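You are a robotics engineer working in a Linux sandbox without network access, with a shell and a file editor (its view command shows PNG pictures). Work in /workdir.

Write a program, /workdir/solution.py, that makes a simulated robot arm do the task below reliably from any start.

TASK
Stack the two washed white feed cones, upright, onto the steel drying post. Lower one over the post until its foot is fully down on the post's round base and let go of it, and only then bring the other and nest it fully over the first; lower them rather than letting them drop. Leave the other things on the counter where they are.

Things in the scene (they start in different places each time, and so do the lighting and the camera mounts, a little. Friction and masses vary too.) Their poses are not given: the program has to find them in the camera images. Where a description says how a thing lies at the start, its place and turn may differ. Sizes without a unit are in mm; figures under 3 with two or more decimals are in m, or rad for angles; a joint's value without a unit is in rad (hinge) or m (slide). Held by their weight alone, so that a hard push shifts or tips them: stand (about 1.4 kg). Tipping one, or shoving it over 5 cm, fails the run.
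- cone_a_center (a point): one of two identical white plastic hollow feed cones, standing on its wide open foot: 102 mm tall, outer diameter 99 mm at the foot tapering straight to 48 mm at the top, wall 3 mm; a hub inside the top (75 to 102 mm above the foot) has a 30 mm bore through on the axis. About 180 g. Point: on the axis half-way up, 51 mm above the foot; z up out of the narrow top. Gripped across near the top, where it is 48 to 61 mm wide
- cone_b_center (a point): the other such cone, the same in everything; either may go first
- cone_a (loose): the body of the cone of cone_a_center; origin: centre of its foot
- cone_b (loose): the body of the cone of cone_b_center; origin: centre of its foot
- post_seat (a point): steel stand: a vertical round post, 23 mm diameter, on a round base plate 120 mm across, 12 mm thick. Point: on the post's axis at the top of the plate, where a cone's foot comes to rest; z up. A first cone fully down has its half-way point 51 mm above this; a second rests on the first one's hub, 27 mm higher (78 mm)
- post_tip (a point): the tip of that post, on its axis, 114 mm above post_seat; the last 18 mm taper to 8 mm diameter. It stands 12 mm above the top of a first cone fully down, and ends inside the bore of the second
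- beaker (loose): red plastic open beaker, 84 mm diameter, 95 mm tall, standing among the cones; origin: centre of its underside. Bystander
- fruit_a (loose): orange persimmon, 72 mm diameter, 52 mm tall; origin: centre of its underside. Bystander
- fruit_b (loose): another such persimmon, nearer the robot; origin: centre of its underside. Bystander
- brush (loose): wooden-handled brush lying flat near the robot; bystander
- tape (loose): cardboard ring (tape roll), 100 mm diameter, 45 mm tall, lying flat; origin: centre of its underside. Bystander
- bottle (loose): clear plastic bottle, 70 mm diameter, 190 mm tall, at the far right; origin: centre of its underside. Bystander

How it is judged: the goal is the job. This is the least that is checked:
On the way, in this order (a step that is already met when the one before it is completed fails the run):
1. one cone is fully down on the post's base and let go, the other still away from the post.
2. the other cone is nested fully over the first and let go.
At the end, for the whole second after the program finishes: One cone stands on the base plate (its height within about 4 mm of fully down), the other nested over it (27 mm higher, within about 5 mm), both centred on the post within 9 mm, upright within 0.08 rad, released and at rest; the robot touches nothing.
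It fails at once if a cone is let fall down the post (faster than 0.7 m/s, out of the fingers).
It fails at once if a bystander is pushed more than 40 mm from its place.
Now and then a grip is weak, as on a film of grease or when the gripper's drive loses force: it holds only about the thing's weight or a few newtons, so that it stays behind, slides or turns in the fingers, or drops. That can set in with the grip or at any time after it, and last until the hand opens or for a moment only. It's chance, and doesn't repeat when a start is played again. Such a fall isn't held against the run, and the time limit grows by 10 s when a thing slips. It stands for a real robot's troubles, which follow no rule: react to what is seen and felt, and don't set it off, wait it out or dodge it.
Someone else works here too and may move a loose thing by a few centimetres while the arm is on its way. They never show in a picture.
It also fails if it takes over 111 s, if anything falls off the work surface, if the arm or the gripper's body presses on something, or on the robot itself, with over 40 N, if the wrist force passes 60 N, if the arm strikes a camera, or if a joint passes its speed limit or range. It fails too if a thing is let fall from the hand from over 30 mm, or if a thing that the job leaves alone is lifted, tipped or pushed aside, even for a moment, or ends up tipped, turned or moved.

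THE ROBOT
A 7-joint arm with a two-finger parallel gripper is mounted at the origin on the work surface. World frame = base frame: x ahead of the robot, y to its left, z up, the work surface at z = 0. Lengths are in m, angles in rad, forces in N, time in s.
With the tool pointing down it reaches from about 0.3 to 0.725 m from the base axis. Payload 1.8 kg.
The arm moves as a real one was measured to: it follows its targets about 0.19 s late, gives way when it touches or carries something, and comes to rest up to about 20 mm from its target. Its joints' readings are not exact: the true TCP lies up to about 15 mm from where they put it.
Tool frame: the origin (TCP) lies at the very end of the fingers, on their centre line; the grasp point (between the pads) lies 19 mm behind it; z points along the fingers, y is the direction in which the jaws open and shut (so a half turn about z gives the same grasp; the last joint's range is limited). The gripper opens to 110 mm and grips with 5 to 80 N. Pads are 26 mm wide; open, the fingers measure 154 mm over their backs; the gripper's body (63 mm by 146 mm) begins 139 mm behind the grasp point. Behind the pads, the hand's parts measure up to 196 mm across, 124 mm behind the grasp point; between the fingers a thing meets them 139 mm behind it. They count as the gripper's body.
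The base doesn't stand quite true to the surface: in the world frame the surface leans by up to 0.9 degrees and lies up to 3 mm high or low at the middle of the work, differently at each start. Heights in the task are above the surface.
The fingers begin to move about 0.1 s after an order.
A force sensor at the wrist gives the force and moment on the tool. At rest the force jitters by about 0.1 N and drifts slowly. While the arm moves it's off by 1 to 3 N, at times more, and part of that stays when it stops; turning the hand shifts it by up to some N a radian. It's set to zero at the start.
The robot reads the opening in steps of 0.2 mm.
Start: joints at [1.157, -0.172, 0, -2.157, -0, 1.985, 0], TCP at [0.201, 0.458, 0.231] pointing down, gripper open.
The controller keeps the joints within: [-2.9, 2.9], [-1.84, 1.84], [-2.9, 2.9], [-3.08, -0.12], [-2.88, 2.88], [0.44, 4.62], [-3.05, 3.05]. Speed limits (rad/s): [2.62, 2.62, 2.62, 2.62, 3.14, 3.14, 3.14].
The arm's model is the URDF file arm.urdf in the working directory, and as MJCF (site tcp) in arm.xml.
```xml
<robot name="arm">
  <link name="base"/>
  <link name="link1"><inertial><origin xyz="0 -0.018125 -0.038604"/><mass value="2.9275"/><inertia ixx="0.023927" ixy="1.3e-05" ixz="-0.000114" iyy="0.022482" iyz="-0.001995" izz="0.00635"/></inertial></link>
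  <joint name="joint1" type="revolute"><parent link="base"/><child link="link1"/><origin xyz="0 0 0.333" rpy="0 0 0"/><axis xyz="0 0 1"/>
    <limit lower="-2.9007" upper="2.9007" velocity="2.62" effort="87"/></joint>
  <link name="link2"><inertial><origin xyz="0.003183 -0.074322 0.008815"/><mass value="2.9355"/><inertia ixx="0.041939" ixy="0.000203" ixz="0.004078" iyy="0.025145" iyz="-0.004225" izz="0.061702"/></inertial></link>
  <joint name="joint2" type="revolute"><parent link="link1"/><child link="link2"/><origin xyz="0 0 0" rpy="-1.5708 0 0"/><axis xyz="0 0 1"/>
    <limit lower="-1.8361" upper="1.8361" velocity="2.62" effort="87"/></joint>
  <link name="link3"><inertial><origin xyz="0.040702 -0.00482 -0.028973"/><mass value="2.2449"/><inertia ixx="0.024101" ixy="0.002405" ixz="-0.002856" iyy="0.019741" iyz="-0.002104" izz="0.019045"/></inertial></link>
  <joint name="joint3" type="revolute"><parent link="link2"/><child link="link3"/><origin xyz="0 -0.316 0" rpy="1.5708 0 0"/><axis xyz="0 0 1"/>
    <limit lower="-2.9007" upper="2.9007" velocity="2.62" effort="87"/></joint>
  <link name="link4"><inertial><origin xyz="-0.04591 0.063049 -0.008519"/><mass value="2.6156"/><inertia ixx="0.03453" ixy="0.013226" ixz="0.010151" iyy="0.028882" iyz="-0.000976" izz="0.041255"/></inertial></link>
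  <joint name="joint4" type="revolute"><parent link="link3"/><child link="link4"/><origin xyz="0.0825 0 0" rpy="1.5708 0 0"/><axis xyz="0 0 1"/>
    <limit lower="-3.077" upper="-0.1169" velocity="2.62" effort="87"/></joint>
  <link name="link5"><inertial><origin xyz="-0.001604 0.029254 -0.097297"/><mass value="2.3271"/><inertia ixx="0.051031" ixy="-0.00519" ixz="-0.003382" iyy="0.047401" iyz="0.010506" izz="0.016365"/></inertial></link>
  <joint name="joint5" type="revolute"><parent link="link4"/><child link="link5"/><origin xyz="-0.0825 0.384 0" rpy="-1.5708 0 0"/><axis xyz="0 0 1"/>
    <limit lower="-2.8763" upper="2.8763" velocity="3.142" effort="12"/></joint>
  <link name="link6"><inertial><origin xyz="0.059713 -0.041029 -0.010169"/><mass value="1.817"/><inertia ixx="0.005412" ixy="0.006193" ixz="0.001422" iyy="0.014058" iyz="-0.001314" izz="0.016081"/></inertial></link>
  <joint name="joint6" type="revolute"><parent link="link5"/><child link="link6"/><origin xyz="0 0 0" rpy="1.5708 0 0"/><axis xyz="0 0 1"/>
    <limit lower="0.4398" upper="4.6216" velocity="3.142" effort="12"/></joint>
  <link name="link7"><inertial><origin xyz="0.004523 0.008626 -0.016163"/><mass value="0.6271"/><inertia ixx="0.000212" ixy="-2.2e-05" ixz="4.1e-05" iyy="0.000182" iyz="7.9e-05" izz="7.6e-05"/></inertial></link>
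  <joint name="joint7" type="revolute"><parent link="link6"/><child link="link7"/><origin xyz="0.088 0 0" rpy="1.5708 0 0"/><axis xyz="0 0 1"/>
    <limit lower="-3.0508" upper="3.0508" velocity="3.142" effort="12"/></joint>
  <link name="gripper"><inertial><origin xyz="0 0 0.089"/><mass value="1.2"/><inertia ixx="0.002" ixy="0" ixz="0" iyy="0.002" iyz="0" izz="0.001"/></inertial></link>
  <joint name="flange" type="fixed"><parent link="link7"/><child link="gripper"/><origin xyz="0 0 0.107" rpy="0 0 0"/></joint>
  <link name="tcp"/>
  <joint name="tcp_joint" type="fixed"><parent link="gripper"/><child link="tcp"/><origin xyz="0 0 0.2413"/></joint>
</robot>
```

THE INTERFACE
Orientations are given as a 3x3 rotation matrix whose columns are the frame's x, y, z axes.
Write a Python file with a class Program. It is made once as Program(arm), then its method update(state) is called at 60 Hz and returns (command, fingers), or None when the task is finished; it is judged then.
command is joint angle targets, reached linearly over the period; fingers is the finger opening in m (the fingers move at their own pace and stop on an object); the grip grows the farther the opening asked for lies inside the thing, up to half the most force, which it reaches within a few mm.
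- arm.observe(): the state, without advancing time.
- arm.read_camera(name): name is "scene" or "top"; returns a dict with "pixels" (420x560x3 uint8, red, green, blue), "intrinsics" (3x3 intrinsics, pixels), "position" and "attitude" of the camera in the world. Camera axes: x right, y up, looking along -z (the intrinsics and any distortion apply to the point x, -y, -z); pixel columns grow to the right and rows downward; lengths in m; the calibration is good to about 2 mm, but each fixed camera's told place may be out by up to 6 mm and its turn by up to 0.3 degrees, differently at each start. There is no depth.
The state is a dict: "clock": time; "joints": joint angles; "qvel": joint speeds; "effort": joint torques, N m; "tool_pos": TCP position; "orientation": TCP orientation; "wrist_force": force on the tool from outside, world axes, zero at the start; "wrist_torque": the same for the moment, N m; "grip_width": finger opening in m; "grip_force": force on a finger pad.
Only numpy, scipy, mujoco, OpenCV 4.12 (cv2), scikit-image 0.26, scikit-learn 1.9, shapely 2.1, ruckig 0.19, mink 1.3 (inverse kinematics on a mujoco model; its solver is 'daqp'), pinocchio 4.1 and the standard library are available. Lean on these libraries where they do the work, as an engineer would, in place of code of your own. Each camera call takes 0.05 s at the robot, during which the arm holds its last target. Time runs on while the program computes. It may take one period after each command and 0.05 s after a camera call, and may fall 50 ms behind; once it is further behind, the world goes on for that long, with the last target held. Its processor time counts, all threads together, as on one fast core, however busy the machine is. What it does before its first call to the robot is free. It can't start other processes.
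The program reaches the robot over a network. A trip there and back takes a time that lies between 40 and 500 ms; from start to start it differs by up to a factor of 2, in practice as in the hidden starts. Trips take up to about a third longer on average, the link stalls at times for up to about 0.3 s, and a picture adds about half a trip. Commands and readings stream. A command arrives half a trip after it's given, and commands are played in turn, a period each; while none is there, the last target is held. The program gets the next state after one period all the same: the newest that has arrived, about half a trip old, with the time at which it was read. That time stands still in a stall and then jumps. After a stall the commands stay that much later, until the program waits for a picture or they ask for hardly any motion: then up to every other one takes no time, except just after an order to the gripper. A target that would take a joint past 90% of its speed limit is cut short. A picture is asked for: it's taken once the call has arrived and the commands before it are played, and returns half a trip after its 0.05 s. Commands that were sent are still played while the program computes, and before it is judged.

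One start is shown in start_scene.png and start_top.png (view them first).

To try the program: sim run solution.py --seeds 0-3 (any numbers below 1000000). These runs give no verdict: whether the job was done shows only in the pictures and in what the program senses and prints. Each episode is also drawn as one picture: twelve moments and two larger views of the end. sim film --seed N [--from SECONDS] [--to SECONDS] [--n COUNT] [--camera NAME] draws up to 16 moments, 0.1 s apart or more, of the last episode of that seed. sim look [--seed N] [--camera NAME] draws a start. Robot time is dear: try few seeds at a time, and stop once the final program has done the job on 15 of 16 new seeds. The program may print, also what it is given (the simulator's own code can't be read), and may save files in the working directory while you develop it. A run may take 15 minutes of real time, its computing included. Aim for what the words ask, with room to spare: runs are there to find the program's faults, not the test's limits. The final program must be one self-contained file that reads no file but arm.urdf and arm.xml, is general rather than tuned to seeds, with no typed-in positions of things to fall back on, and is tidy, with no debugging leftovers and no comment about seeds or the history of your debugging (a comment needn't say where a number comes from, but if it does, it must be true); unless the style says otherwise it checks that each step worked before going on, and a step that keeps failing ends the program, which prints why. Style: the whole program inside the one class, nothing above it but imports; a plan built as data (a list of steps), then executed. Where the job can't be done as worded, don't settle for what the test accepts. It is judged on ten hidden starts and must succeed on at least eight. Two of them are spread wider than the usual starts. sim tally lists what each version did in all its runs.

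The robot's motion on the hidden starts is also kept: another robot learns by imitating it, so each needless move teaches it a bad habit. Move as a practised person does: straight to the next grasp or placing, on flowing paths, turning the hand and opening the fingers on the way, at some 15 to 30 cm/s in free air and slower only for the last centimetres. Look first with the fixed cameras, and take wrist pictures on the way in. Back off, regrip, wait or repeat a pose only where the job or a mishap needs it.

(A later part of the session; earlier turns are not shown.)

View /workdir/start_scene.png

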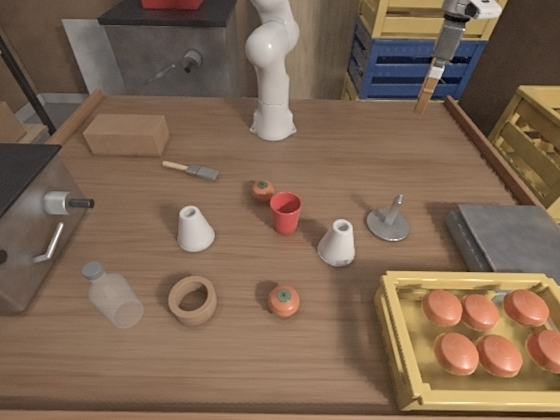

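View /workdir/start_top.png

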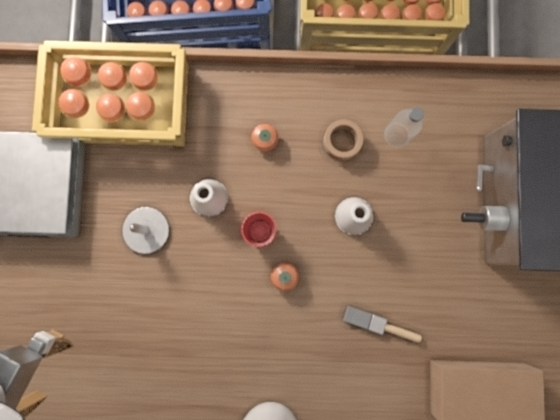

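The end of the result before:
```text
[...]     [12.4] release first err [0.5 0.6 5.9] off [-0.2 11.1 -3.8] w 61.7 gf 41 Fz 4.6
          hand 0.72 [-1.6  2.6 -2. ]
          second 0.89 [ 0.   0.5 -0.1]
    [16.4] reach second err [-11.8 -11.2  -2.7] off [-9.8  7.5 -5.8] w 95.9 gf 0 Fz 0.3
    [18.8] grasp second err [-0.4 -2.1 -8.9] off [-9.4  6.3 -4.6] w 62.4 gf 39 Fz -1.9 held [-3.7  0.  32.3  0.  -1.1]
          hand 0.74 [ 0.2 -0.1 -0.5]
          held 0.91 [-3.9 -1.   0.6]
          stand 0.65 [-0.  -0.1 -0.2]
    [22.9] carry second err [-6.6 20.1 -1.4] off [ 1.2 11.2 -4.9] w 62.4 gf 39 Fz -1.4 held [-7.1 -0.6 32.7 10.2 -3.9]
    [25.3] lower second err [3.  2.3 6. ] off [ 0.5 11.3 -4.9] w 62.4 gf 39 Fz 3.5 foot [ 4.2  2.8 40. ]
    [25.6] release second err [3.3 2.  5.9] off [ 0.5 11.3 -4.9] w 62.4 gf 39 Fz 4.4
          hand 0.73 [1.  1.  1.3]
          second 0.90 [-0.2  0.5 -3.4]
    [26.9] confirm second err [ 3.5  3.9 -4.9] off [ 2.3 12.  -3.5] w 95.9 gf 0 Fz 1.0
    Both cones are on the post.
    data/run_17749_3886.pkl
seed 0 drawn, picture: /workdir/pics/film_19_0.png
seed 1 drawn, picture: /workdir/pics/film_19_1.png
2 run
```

View /workdir/pics/film_19_1.png

```bash
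cd /workdir; cat > dev/show.py <<'E'
import pickle,sys,numpy as np
np.set_printoptions(precision=1,suppress=True,linewidth=220)
log,pics=pickle.load(open(sys.argv[1],'rb'));a,b=map(float,sys.argv[2:4]);n=int(sys.argv[4]) if len(sys.argv)>4 else 6
for l in log[::n]:
    st=l['st']
    if a<=st['clock']<=b and l['cmd']: print('%.2f'%st['clock'],l['step'][0],l['target'][:3]*1e3,st['tool_pos']*1e3,'F',st['wrist_force'],'w %.0f %.1f gf %.0f'%(l['cmd'][1]*1e3,st['grip_width']*1e3,st['grip_force']),'dq',(st['joints']-l['q'])*1e3,l['rub'])
E
python dev/show.py data/run_17731_3885.pkl 3.5 13.5 7
```

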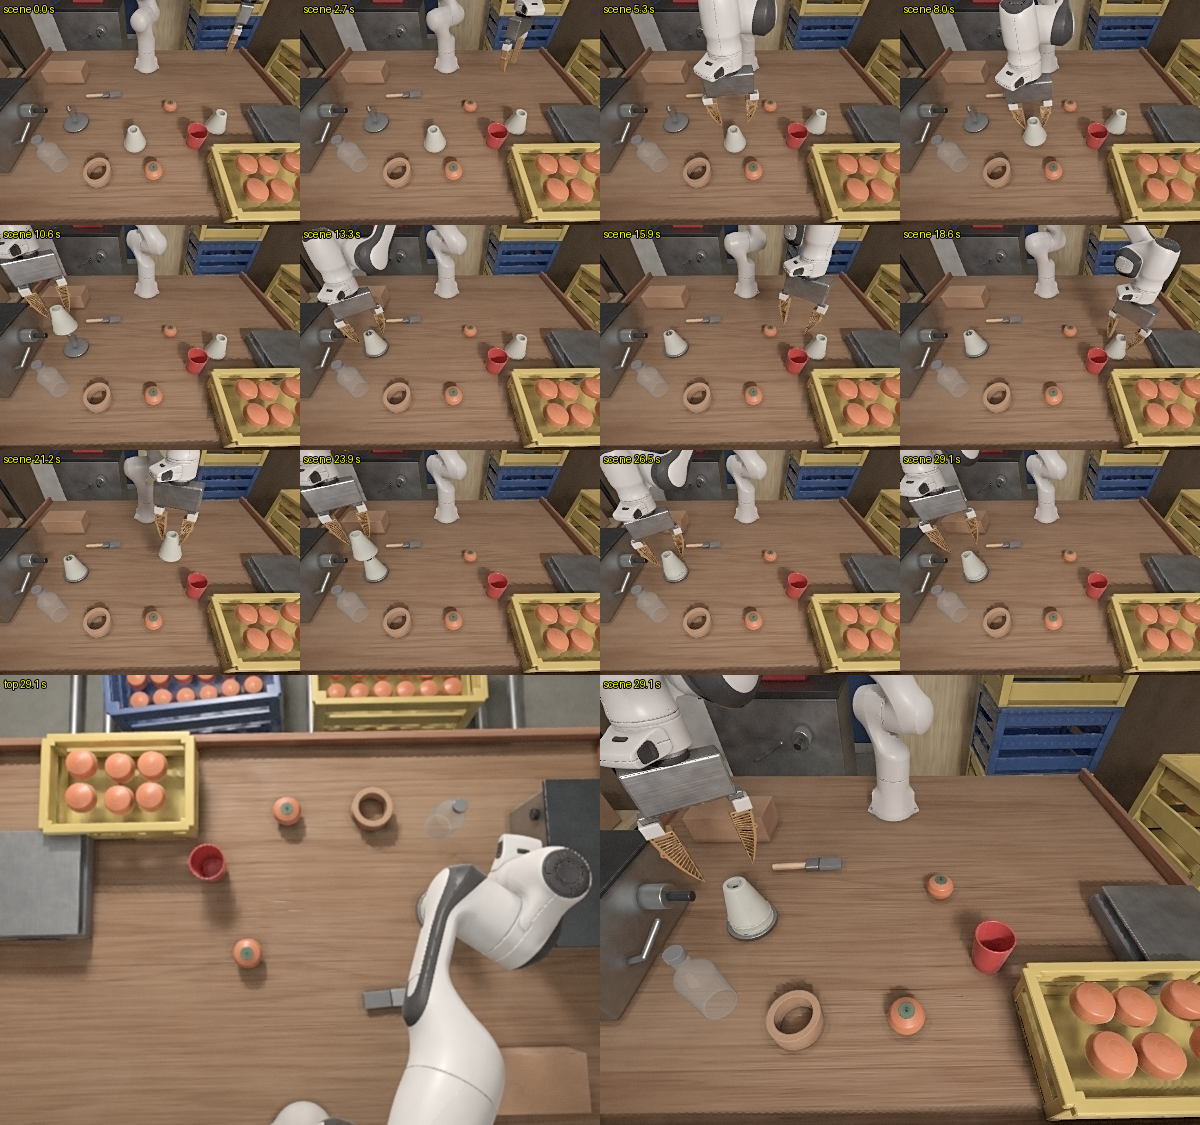

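```text
3.53 reach [417.2 -53.1 169.2] [365.3  73.  186.7] F [ 2.1 -0.5 -1.4] w 99 102.4 gf 0 dq [ 330.5 -199.8   -8.9 -129.8    7.4  -69.   168.7] [-1.   1.  -0.3  1.  -0.2  1.  -1. ]
3.65 reach [429.5 -82.  166. ] [377.2  43.8 183.5] F [ 0.7 -0.7 -0.6] w 98 101.7 gf 0 dq [ 310.8 -229.5   -8.9 -162.7    7.4  -64.   148.6] [-1.   1.  -0.3  1.  -0.1  1.  -1. ]
3.74 reach [ 441.8 -110.8  162.7] [386.9  20.9 181.4] F [ 1.3 -1.2 -0.1] w 98 101.2 gf 0 dq [ 306.4 -262.5   -9.  -198.2    7.3  -59.9  136.2] [-1.   1.  -0.2  1.  -0.1  1.  -1. ]
3.90 reach [ 454.1 -139.5  159.5] [403.2 -18.7 177.7] F [ 1.9 -1.2 -1. ] w 97 100.3 gf 0 dq [ 258.9 -268.7   -9.  -219.8    7.3  -42.3  100.8] [-1.   1.  -0.2  1.  -0.1  1.  -1. ]
4.00 reach [ 465.4 -165.8  156.5] [413.1 -43.6 175.2] F [ 0.8 -0.2 -0.1] w 97 99.8 gf 0 dq [ 244.6 -286.8   -9.1 -249.     7.3  -30.3   84. ] [-1.   1.  -0.1  1.  -0.   1.  -1. ]
4.13 reach [ 472.7 -182.9  154.6] [426.3 -76.7 171.7] F [ 1.8 -3.1 -0.2] w 96 99.1 gf 0 dq [ 199.2 -265.5   -9.2 -244.3    7.3  -12.9   57.4] [-1.   1.  -0.   1.  -0.   0.6 -1. ]
4.24 reach [ 475.1 -188.6  154. ] [ 437.1 -103.4  168.9] F [ 2.1 -1.5  0.8] w 96 98.3 gf 0 dq [ 154.  -225.6   -9.2 -215.7    7.2   -1.2   37.3] [-1.   1.   0.   1.  -0.   0.2 -1. ]
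4.36 reach [ 475.3 -189.1  153.9] [ 448.6 -132.1  165.9] F [ 1.7 -1.1 -0.6] w 96 97.8 gf 0 dq [ 101.  -166.    -9.3 -165.1    7.2    7.9   18.6] [-1.   1.   0.   1.  -0.   0.2 -1. ]
4.47 reach [ 475.3 -189.1  153.9] [ 460.2 -160.5  162.8] F [ 2.5 -0.5 -0.8] w 96 97.1 gf 0 dq [  52.1 -102.9   -9.3 -107.4    7.2   13.     4.1] [-1.   1.   0.   1.  -0.   0.2 -1. ]
4.59 grasp [ 475.3 -189.1  153.9] [ 470.6 -185.6  159.5] F [ 2.9 -2.7 -0.6] w 96 96.6 gf 0 dq [ 12.8 -41.9  -8.9 -49.2   7.3  13.9  -6. ] [-1.   0.8  0.   0.8 -0.   0.1 -1. ]
5.33 grasp [ 475.3 -189.1  153.1] [ 484.4 -197.5  153. ] F [ 2.  -1.5  0.2] w 96 95.9 gf 0 dq [-7.9 24.6  3.7 12.4  7.4 12.1 -8.9] [-1.  -0.1  0.  -0.6 -0.   0.6 -1. ]
5.49 grasp [ 474.6 -189.2  144.4] [ 484.3 -197.6  153. ] F [ 2.1 -1.6  0.2] w 96 95.9 gf 0 dq [ -6.7  17.2   4.3  27.3   7.5 -10.4  -7.1] [-1.  1.  0. -1. -0.  1. -1.]
5.61 grasp [ 473.5 -189.3  127.7] [ 484.4 -197.6  153. ] F [ 2.1 -1.4  0.2] w 96 95.9 gf 0 dq [ -5.5  -1.9   4.6  51.3   7.5 -53.6  -5.6] [-1.  1.  0. -1. -0.  1. -1.]
5.72 grasp [ 473.2 -189.3  110.2] [ 484.3 -197.5  153. ] F [ 2.  -1.5  0.2] w 96 95.9 gf 0 dq [ -5.  -26.7   4.7  71.5   7.5 -98.6  -5.1] [-1.  1.  0. -1. -0.  1. -1.]
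5.84 grasp [ 473.2 -189.3   93.1] [ 484.4 -197.6  153.1] F [ 2.3 -1.6 -0. ] w 96 95.9 gf 0 dq [  -5.   -54.4    4.7   87.9    7.5 -142.5   -5. ] [-1.  1.  0. -1. -0.  1. -1.]
5.96 grasp [ 473.2 -189.3   80.9] [ 482.8 -196.9  151.3] F [ 3.  -1.5  1.5] w 96 95.9 gf 0 dq [  -5.   -76.2    4.7   92.7    7.5 -171.1   -4.9] [-1.  1.  0. -1. -0.  1. -1.]
6.06 grasp [ 473.2 -189.3   75.6] [ 480.4 -196.   142.7] F [ 2.6 -1.2  1.4] w 96 95.9 gf 0 dq [  -5.   -83.5    4.7   74.9    7.5 -159.1   -4.9] [-1.  1.  0. -1. -0.  1. -1.]
6.18 grasp [ 473.2 -189.3   74.1] [ 476.7 -194.4  123.2] F [ 1.5 -1.4  1.2] w 96 95.9 gf 0 dq [  -5.   -69.8    4.7   40.2    7.5 -111.4   -4.9] [-1.  1.  0. -1. -0.  1. -1.]
6.30 grasp [ 473.2 -189.3   74.1] [ 474.5 -193.5  102.6] F [ 1.  -2.2  0. ] w 40 95.9 gf 0 dq [ -5.  -42.4   4.7  14.6   7.5 -61.3  -4.9] [-1.  1.  0. -1. -0.  1. -1.]
6.39 grasp [ 473.2 -189.3   74.1] [ 473.8 -193.2   87.7] F [ 1.9 -1.5 -0.9] w 40 95.9 gf 0 dq [ -5.  -18.1   4.7   1.4   7.5 -25.8  -4.9] [-1.  1.  0. -1. -0.  1. -1.]
6.53 grasp [ 473.2 -189.3   74.1] [ 473.2 -193.    73.6] F [ 1.6 -1.9 -1.3] w 40 95.9 gf 0 dq [-5.   9.2  4.7 -5.4  7.5  3.3 -4.9] [-1.  1.  0. -1. -0.  1. -1.]
6.65 grasp [ 473.2 -189.3   74.1] [ 473.6 -193.1   70.3] F [ 2.1 -1.3 -0.6] w 40 95.9 gf 0 dq [-5.  16.9  4.7 -5.4  7.5 10.3 -4.9] [-1.  1.  0. -1. -0.  1. -1.]
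6.78 grasp [ 473.2 -189.3   74.1] [ 474.1 -193.3   70.5] F [ 2.  -1.3  0.2] w 40 95.4 gf 0 dq [-5.  16.8  4.7 -5.4  7.5 11.6 -4.9] [-1.  1.  0. -1. -0.  1. -1.]
6.88 grasp [ 473.2 -189.3   74.1] [ 474.7 -193.8   70.7] F [2.9 0.3 2.2] w 40 63.6 gf 5 dq [-5.1 16.7  4.6 -5.4  7.2 13.7 -4.9] [-1.  1.  0. -1. -0.  1. -1.]
7.00 carry [ 473.2 -189.3   74.1] [ 474.7 -193.8   70.8] F [ 2.5 -1.3 -1.8] w 40 61.0 gf 39 dq [-5.  16.4  4.6 -4.8  7.  12.9 -4.8] [-1.  1.  0. -1. -0.  1. -1.]
7.12 carry [ 473.2 -189.3   74.4] [ 474.7 -193.8   70.8] F [ 2.2 -1.3 -1.6] w 40 61.0 gf 39 dq [-4.6 15.6  4.8 -3.   6.8 10.3 -4.5] [-1.   0.6  0.  -1.  -0.   0.8 -1. ]
7.24 carry [ 473.2 -189.3   78.9] [ 474.7 -193.8   70.8] F [ 2.  -1.1 -1.7] w 40 61.0 gf 39 dq [-4.4 23.2  4.8 -5.4  6.8 20.3 -4.3] [-1.  -0.8  0.   0.1 -0.  -0.6 -1. ]
7.35 carry [ 473.2 -189.3   93. ] [ 474.7 -193.8   70.8] F [ 2.1 -1.1 -1.7] w 40 61.0 gf 39 dq [ -4.3  47.5   4.9 -16.5   6.7  55.8  -4.2] [-1. -1.  0.  1. -0. -1. -1.]
7.47 carry [ 473.2 -189.3  115.6] [ 474.7 -193.8   70.8] F [ 2.2 -1.2 -1.8] w 40 61.0 gf 39 dq [ -4.3  83.8   4.9 -38.    6.7 113.5  -4.2] [-1. -1.  0.  1. -0. -1. -1.]
7.58 carry [ 473.2 -189.3  140.7] [ 474.7 -193.8   70.8] F [ 2.2 -1.2 -1.8] w 40 61.0 gf 39 dq [ -4.3 119.6   4.9 -66.7   6.7 178.   -4.2] [-1. -1.  0.  1. -0. -1. -1.]
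7.66 carry [ 473.2 -189.3  165.9] [ 474.7 -193.8   70.8] F [ 2.1 -1.2 -1.9] w 40 61.0 gf 39 dq [  -4.3  150.5    4.9 -100.4    6.7  242.7   -4.2] [-1. -1.  0.  1. -0. -1. -1.]
7.83 carry [ 473.3 -189.2  191. ] [ 474.5 -193.8   77.6] F [ 1.9 -0.7 -4.4] w 40 61.0 gf 39 dq [  -4.6  164.9    4.9 -131.9    6.7  286.4   -4.9] [-0.6 -1.   0.   1.  -0.  -1.  -0.5]
7.93 carry [ 475.9 -185.8  212.7] [ 475.  -194.    95.6] F [ 1.8  0.3 -2.8] w 40 61.0 gf 39 dq [ -12.6  153.8    4.8 -150.2    6.7  289.1  -19.8] [ 0.8 -1.   0.1  1.   0.  -1.   0.9]
8.04 carry [ 485.3 -173.4  225. ] [ 476.8 -194.8  123.2] F [ 2.1 -1.3 -2.8] w 40 61.0 gf 39 dq [ -41.6  109.6    4.7 -157.     6.7  254.4  -74.7] [ 1.  -0.   0.2  1.   0.  -1.   1. ]
8.18 carry [ 501.8 -152.   227.9] [ 477.6 -195.1  160.3] F [ 1.4 -0.6 -1.1] w 40 61.0 gf 39 dq [ -90.9   32.1    4.6 -153.     6.7  180.7 -168.6] [ 1.   1.   0.3  1.   0.  -1.   1. ]
8.29 carry [ 520.8 -127.1  227.4] [ 476.3 -194.6  189.6] F [ 3.  -1.3 -1.7] w 40 61.0 gf 39 dq [-145.7  -42.6    4.6 -158.8    6.7  115.9 -274.8] [ 1.   1.   0.3  1.   0.  -1.   1. ]
8.41 carry [ 540.  -102.1  226.7] [ 474.8 -193.8  215. ] F [ 1.5 -2.2 -0.6] w 40 61.0 gf 39 dq [-198.1 -111.8    4.6 -169.6    6.7   59.4 -378. ] [ 1.   1.   0.3  1.  -0.  -1.   1. ]
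8.53 carry [559.2 -77.1 226. ] [ 478.3 -188.4  234.4] F [ 0.3 -2.4 -0.6] w 40 61.0 gf 39 dq [-235.7 -170.8    4.6 -187.9    6.7   23.1 -444.9] [ 1.   1.   0.3  1.  -0.  -1.   1. ]
8.61 carry [578.3 -52.1 225.2] [ 486.8 -176.7  241.7] F [ 0.7 -4.7 -1.1] w 40 61.0 gf 39 dq [-256.  -217.4    4.6 -227.1    6.7   20.3 -489.4] [ 1.   1.   0.2  1.  -0.  -1.   1. ]
8.76 carry [597.5 -27.1 224.5] [ 510.3 -140.2  240.4] F [ 3.9 -1.4 -0.9] w 40 61.0 gf 39 dq [-220.6 -235.2    4.7 -258.2    6.7   32.4 -444. ] [ 1.   1.   0.2  1.  -0.  -1.   1. ]
8.84 carry [616.6  -2.2 223.8] [ 524.3 -117.2  235.6] F [ 1.6 -1.  -2.7] w 40 61.0 gf 39 dq [-214.6 -260.4    4.7 -307.5    6.7   50.1 -454.9] [ 1.   1.   0.2  1.  -0.  -1.   1. ]
8.98 carry [635.8  22.8 223.1] [548.4 -82.8 229. ] F [ 2.1 -2.  -1.2] w 40 61.0 gf 39 dq [-184.  -262.2    4.7 -336.8    6.7   72.2 -414.9] [ 1.   1.   0.1  1.  -0.  -1.   1. ]
9.09 carry [654.9  47.8 222.4] [567.2 -60.  226.8] F [ 1.7 -3.1 -1.3] w 40 61.0 gf 39 dq [-176.7 -284.5    4.7 -382.9    6.7   98.7 -410.6] [ 1.   1.   0.1  1.  -0.  -1.   1. ]
9.22 carry [672.1  70.3 221.7] [587.6 -34.7 226.4] F [ 2.  -3.5 -2.8] w 40 61.0 gf 39 dq [-161.6 -298.9    4.8 -415.8    6.7  119.6 -385.6] [ 1.   1.   0.1  1.  -0.  -1.   1. ]
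9.33 carry [683.   84.4 221.3] [605.9 -10.6 226.7] F [ 3.2 -2.9 -2.4] w 40 61.0 gf 39 dq [-139.  -293.     4.8 -416.5    6.7  127.2 -339.9] [ 1.  1.  0.  1. -0. -1.  1.]
9.45 carry [686.5  88.9 221.2] [623.9  14.  226.9] F [ 2.8 -2.6 -0.7] w 40 61.0 gf 39 dq [-105.  -252.1    4.8 -364.2    6.7  116.  -263.1] [ 1.  1.  0.  1. -0. -1.  1.]
9.57 carry [686.7  89.3 221.2] [643.1  40.5 226.6] F [ 3.4 -3.  -2. ] w 40 61.0 gf 39 dq [ -64.9 -187.1    4.8 -275.     6.7   91.4 -168.1] [ 1.  1.  0.  1. -0. -1.  1.]
9.66 carry [686.7  89.3 221.2] [655.8  58.  226.2] F [ 3.7 -3.6 -1. ] w 40 61.0 gf 39 dq [ -39.6 -139.6    4.8 -208.1    6.7   71.4 -106.4] [ 1.  1.  0.  1. -0. -1.  1.]
9.80 lower [686.7  89.3 221.2] [675.2  83.8 224.7] F [ 3.4 -1.4 -1.2] w 40 61.0 gf 39 dq [ -4.9 -60.2   5.4 -96.1   7.3  38.  -22.7] [ 1.   0.9  0.   1.  -0.  -1.   1. ]
10.54 lower [686.7  89.3 220.4] [691.1  87.2 223.3] F [ 2.8 -3.1 -1.8] w 40 61.0 gf 39 dq [ 5.1  8.5 -3.   4.2  9.7  2.8 12.6] [ 1.   0.3  0.   0.3 -0.  -0.4  1. ]
10.68 lower [686.7  89.2 211.6] [691.1  87.2 223.3] F [ 2.6 -2.9 -1.8] w 40 61.0 gf 39 dq [  4.    7.5  -1.9  23.6  10.6 -17.3  12.4] [ 0.9  1.   0.  -1.  -0.   1.   0.9]
10.74 lower [686.8  89.1 194.9] [691.1  87.2 223.3] F [ 2.7 -3.2 -1.7] w 40 61.0 gf 39 dq [  3.7   2.6  -1.5  58.3  11.  -56.6  12.4] [ 0.9  1.   0.  -1.  -0.   1.   0.9]
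10.89 lower [686.8  89.3 177.4] [691.1  87.2 223.3] F [ 2.7 -3.1 -1.7] w 40 61.0 gf 39 dq [  3.3  -5.   -1.3  91.   11.2 -97.   12.1] [ 1.  1.  0. -1. -0.  1.  1.]
11.03 lower [686.8  89.4 159.9] [690.9  87.2 223.5] F [ 3.  -3.1 -1.5] w 40 61.0 gf 39 dq [   2.9  -15.2   -1.2  120.9   11.3 -137.6   11.8] [ 1.  1.  0. -1. -0.  1.  1.]
11.13 lower [686.8  89.6 142.4] [690.4  87.1 221.4] F [ 2.1 -3.5  0.2] w 40 61.0 gf 39 dq [   2.6  -27.5   -1.2  142.1   11.3 -172.4   11.6] [ 1.  1.  0. -1. -0.  1.  1.]
11.22 lower [686.9  89.8 126. ] [691.4  87.2 212.7] F [ 2.8 -2.8 -0.6] w 40 61.0 gf 39 dq [   2.3  -40.6   -1.2  141.2   11.3 -180.6   11.3] [ 1.  1.  0. -1. -0.  1.  1.]
11.38 lower [686.9  90.  113.6] [690.9  87.1 188.7] F [ 2.6 -3.7 -1.7] w 40 61.0 gf 39 dq [   2.1  -43.4   -1.2  108.2   11.3 -152.5   11.1] [ 1.  1.  0. -1. -0.  1.  1.]
11.46 lower [686.9  90.1 103.1] [690.5  87.  173.9] F [ 3.1 -3.6 -2.8] w 40 61.0 gf 39 dq [   2.   -45.4   -1.2   94.9   11.3 -143.4   10.9] [ 1.  1.  0. -1. -0.  1.  1.]
11.59 lower [686.9  90.2  94.3] [690.1  86.9 151.9] F [ 2.2 -2.8 -1.9] w 40 61.0 gf 39 dq [   1.8  -39.9   -1.2   70.1   11.3 -115.5   10.8] [ 1.  1.  0. -1. -0.  1.  1.]
11.72 lower [686.9  90.2  88.4] [689.9  86.8 132.4] F [ 2.8 -3.8 -1.2] w 40 61.0 gf 39 dq [  1.7 -32.   -1.2  47.4  11.3 -84.9  10.7] [ 1.  1.  0. -1. -0.  1.  1.]
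11.80 lower [686.9  90.3  83.2] [689.7  86.7 122.6] F [ 2.4 -3.2 -2.1] w 40 61.0 gf 39 dq [  1.7 -29.9  -1.2  38.8  11.3 -74.5  10.6] [ 1.  1.  0. -1. -0.  1.  1.]
11.96 lower [686.9  90.3  79. ] [689.2  86.6 106.9] F [ 3.3 -3.4 -2.4] w 40 61.0 gf 39 dq [  1.6 -20.6  -1.2  23.8  11.3 -51.2  10.6] [ 1.  1.  0. -1. -0.  1.  1.]
12.05 lower [686.9  90.3  77.8] [689.3  86.6 100.3] F [ 2.6 -2.9 -2.5] w 40 61.0 gf 39 dq [  1.6 -15.8  -1.2  16.9  11.3 -38.7  10.6] [ 1.  1.  0. -1. -0.  1.  1.]
12.18 lower [686.9  90.3  77.8] [689.2  86.6  92.7] F [ 2.8 -3.1 -2. ] w 40 61.0 gf 39 dq [  1.6  -8.3  -1.2   8.5  11.3 -22.6  10.6] [ 1.  1.  0. -1. -0.  1.  1.]
12.28 lower [686.9  90.3  77.8] [689.2  86.6  88.8] F [ 2.6 -2.9 -2. ] w 40 61.0 gf 39 dq [  1.6  -4.2  -1.2   4.6  11.3 -14.6  10.5] [ 1.  1.  0. -1. -0.  1.  1.]
12.41 lower [686.9  90.3  77.8] [689.6  86.6  86.7] F [ 1.2 -3.3  2.8] w 40 61.0 gf 39 dq [ 1.6 -2.1 -1.2  2.2 11.3 -8.4 10.6] [ 1.  1.  0. -1. -0.  1.  1.]
12.54 release [686.9  90.3  77.8] [690.3  86.7  86.9] F [ 2.  -3.2  1.4] w 96 61.0 gf 39 dq [ 1.6 -2.1 -1.2  2.1 11.3 -6.4 10.6] [ 1.  1.  0. -1. -0.  1.  1.]
12.65 release [686.9  90.3  77.8] [690.3  86.7  86.9] F [ 2.  -3.2  1.5] w 96 61.0 gf 39 dq [ 1.6 -2.1 -1.2  2.1 11.3 -6.3 10.5] [ 1.  1.  0. -1. -0.  1.  1.]
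12.75 reach [686.9  90.3  77.8] [690.3  86.7  86.9] F [ 1.9 -3.2  1.5] w 96 61.0 gf 39 dq [ 1.6 -2.1 -1.2  2.1 11.3 -6.3 10.5] [ 1.  1.  0. -1. -0.  1.  1.]
12.89 reach [686.9  90.3  79.1] [690.3  86.7  86.9] F [ 2.  -3.2  1.4] w 96 61.0 gf 39 dq [ 1.6 -0.5 -1.2  1.  11.3 -3.7 10.5] [ 1.  -0.   0.  -0.1 -0.  -0.2  1. ]
13.01 reach [686.9  90.3  85.8] [690.3  86.7  86.9] F [ 3.  -3.3  0.4] w 96 68.0 gf 0 dq [ 1.6  7.1 -1.2 -4.6 11.3  9.6 10.6] [ 1. -1.  0.  1. -0. -1.  1.]
13.09 reach [686.9  90.3  99.4] [690.3  86.7  86.5] F [ 2.9 -3.   0.3] w 96 89.7 gf 0 dq [  1.6  22.   -1.2 -18.2  11.3  38.4  10.6] [ 1. -1.  0.  1. -0. -1.  1.]
13.23 reach [686.9  90.3 116.6] [689.6  86.6  84.9] F [ 2.7 -3.2 -0. ] w 96 95.7 gf 0 dq [  1.6  40.   -1.2 -38.9  11.3  75.4  10.6] [ 1. -1.  0.  1. -0. -1.  1.]
13.35 reach [686.9  90.4 134. ] [689.1  86.5  83.9] F [ 2.5 -3.2 -0.2] w 96 95.9 gf 0 dq [  1.6  56.4  -1.2 -61.2  11.3 112.7  10.5] [ 1. -1.  0.  1. -0. -1.  1.]
13.47 reach [685.6  91.8 150.4] [689.5  86.6  84.8] F [ 2.2 -2.9 -0.7] w 96 95.9 gf 0 dq [ -0.8  72.2  -1.2 -76.6  11.3 144.4   6.5] [ 1. -1.  0.  1. -0. -1.  1.]
```

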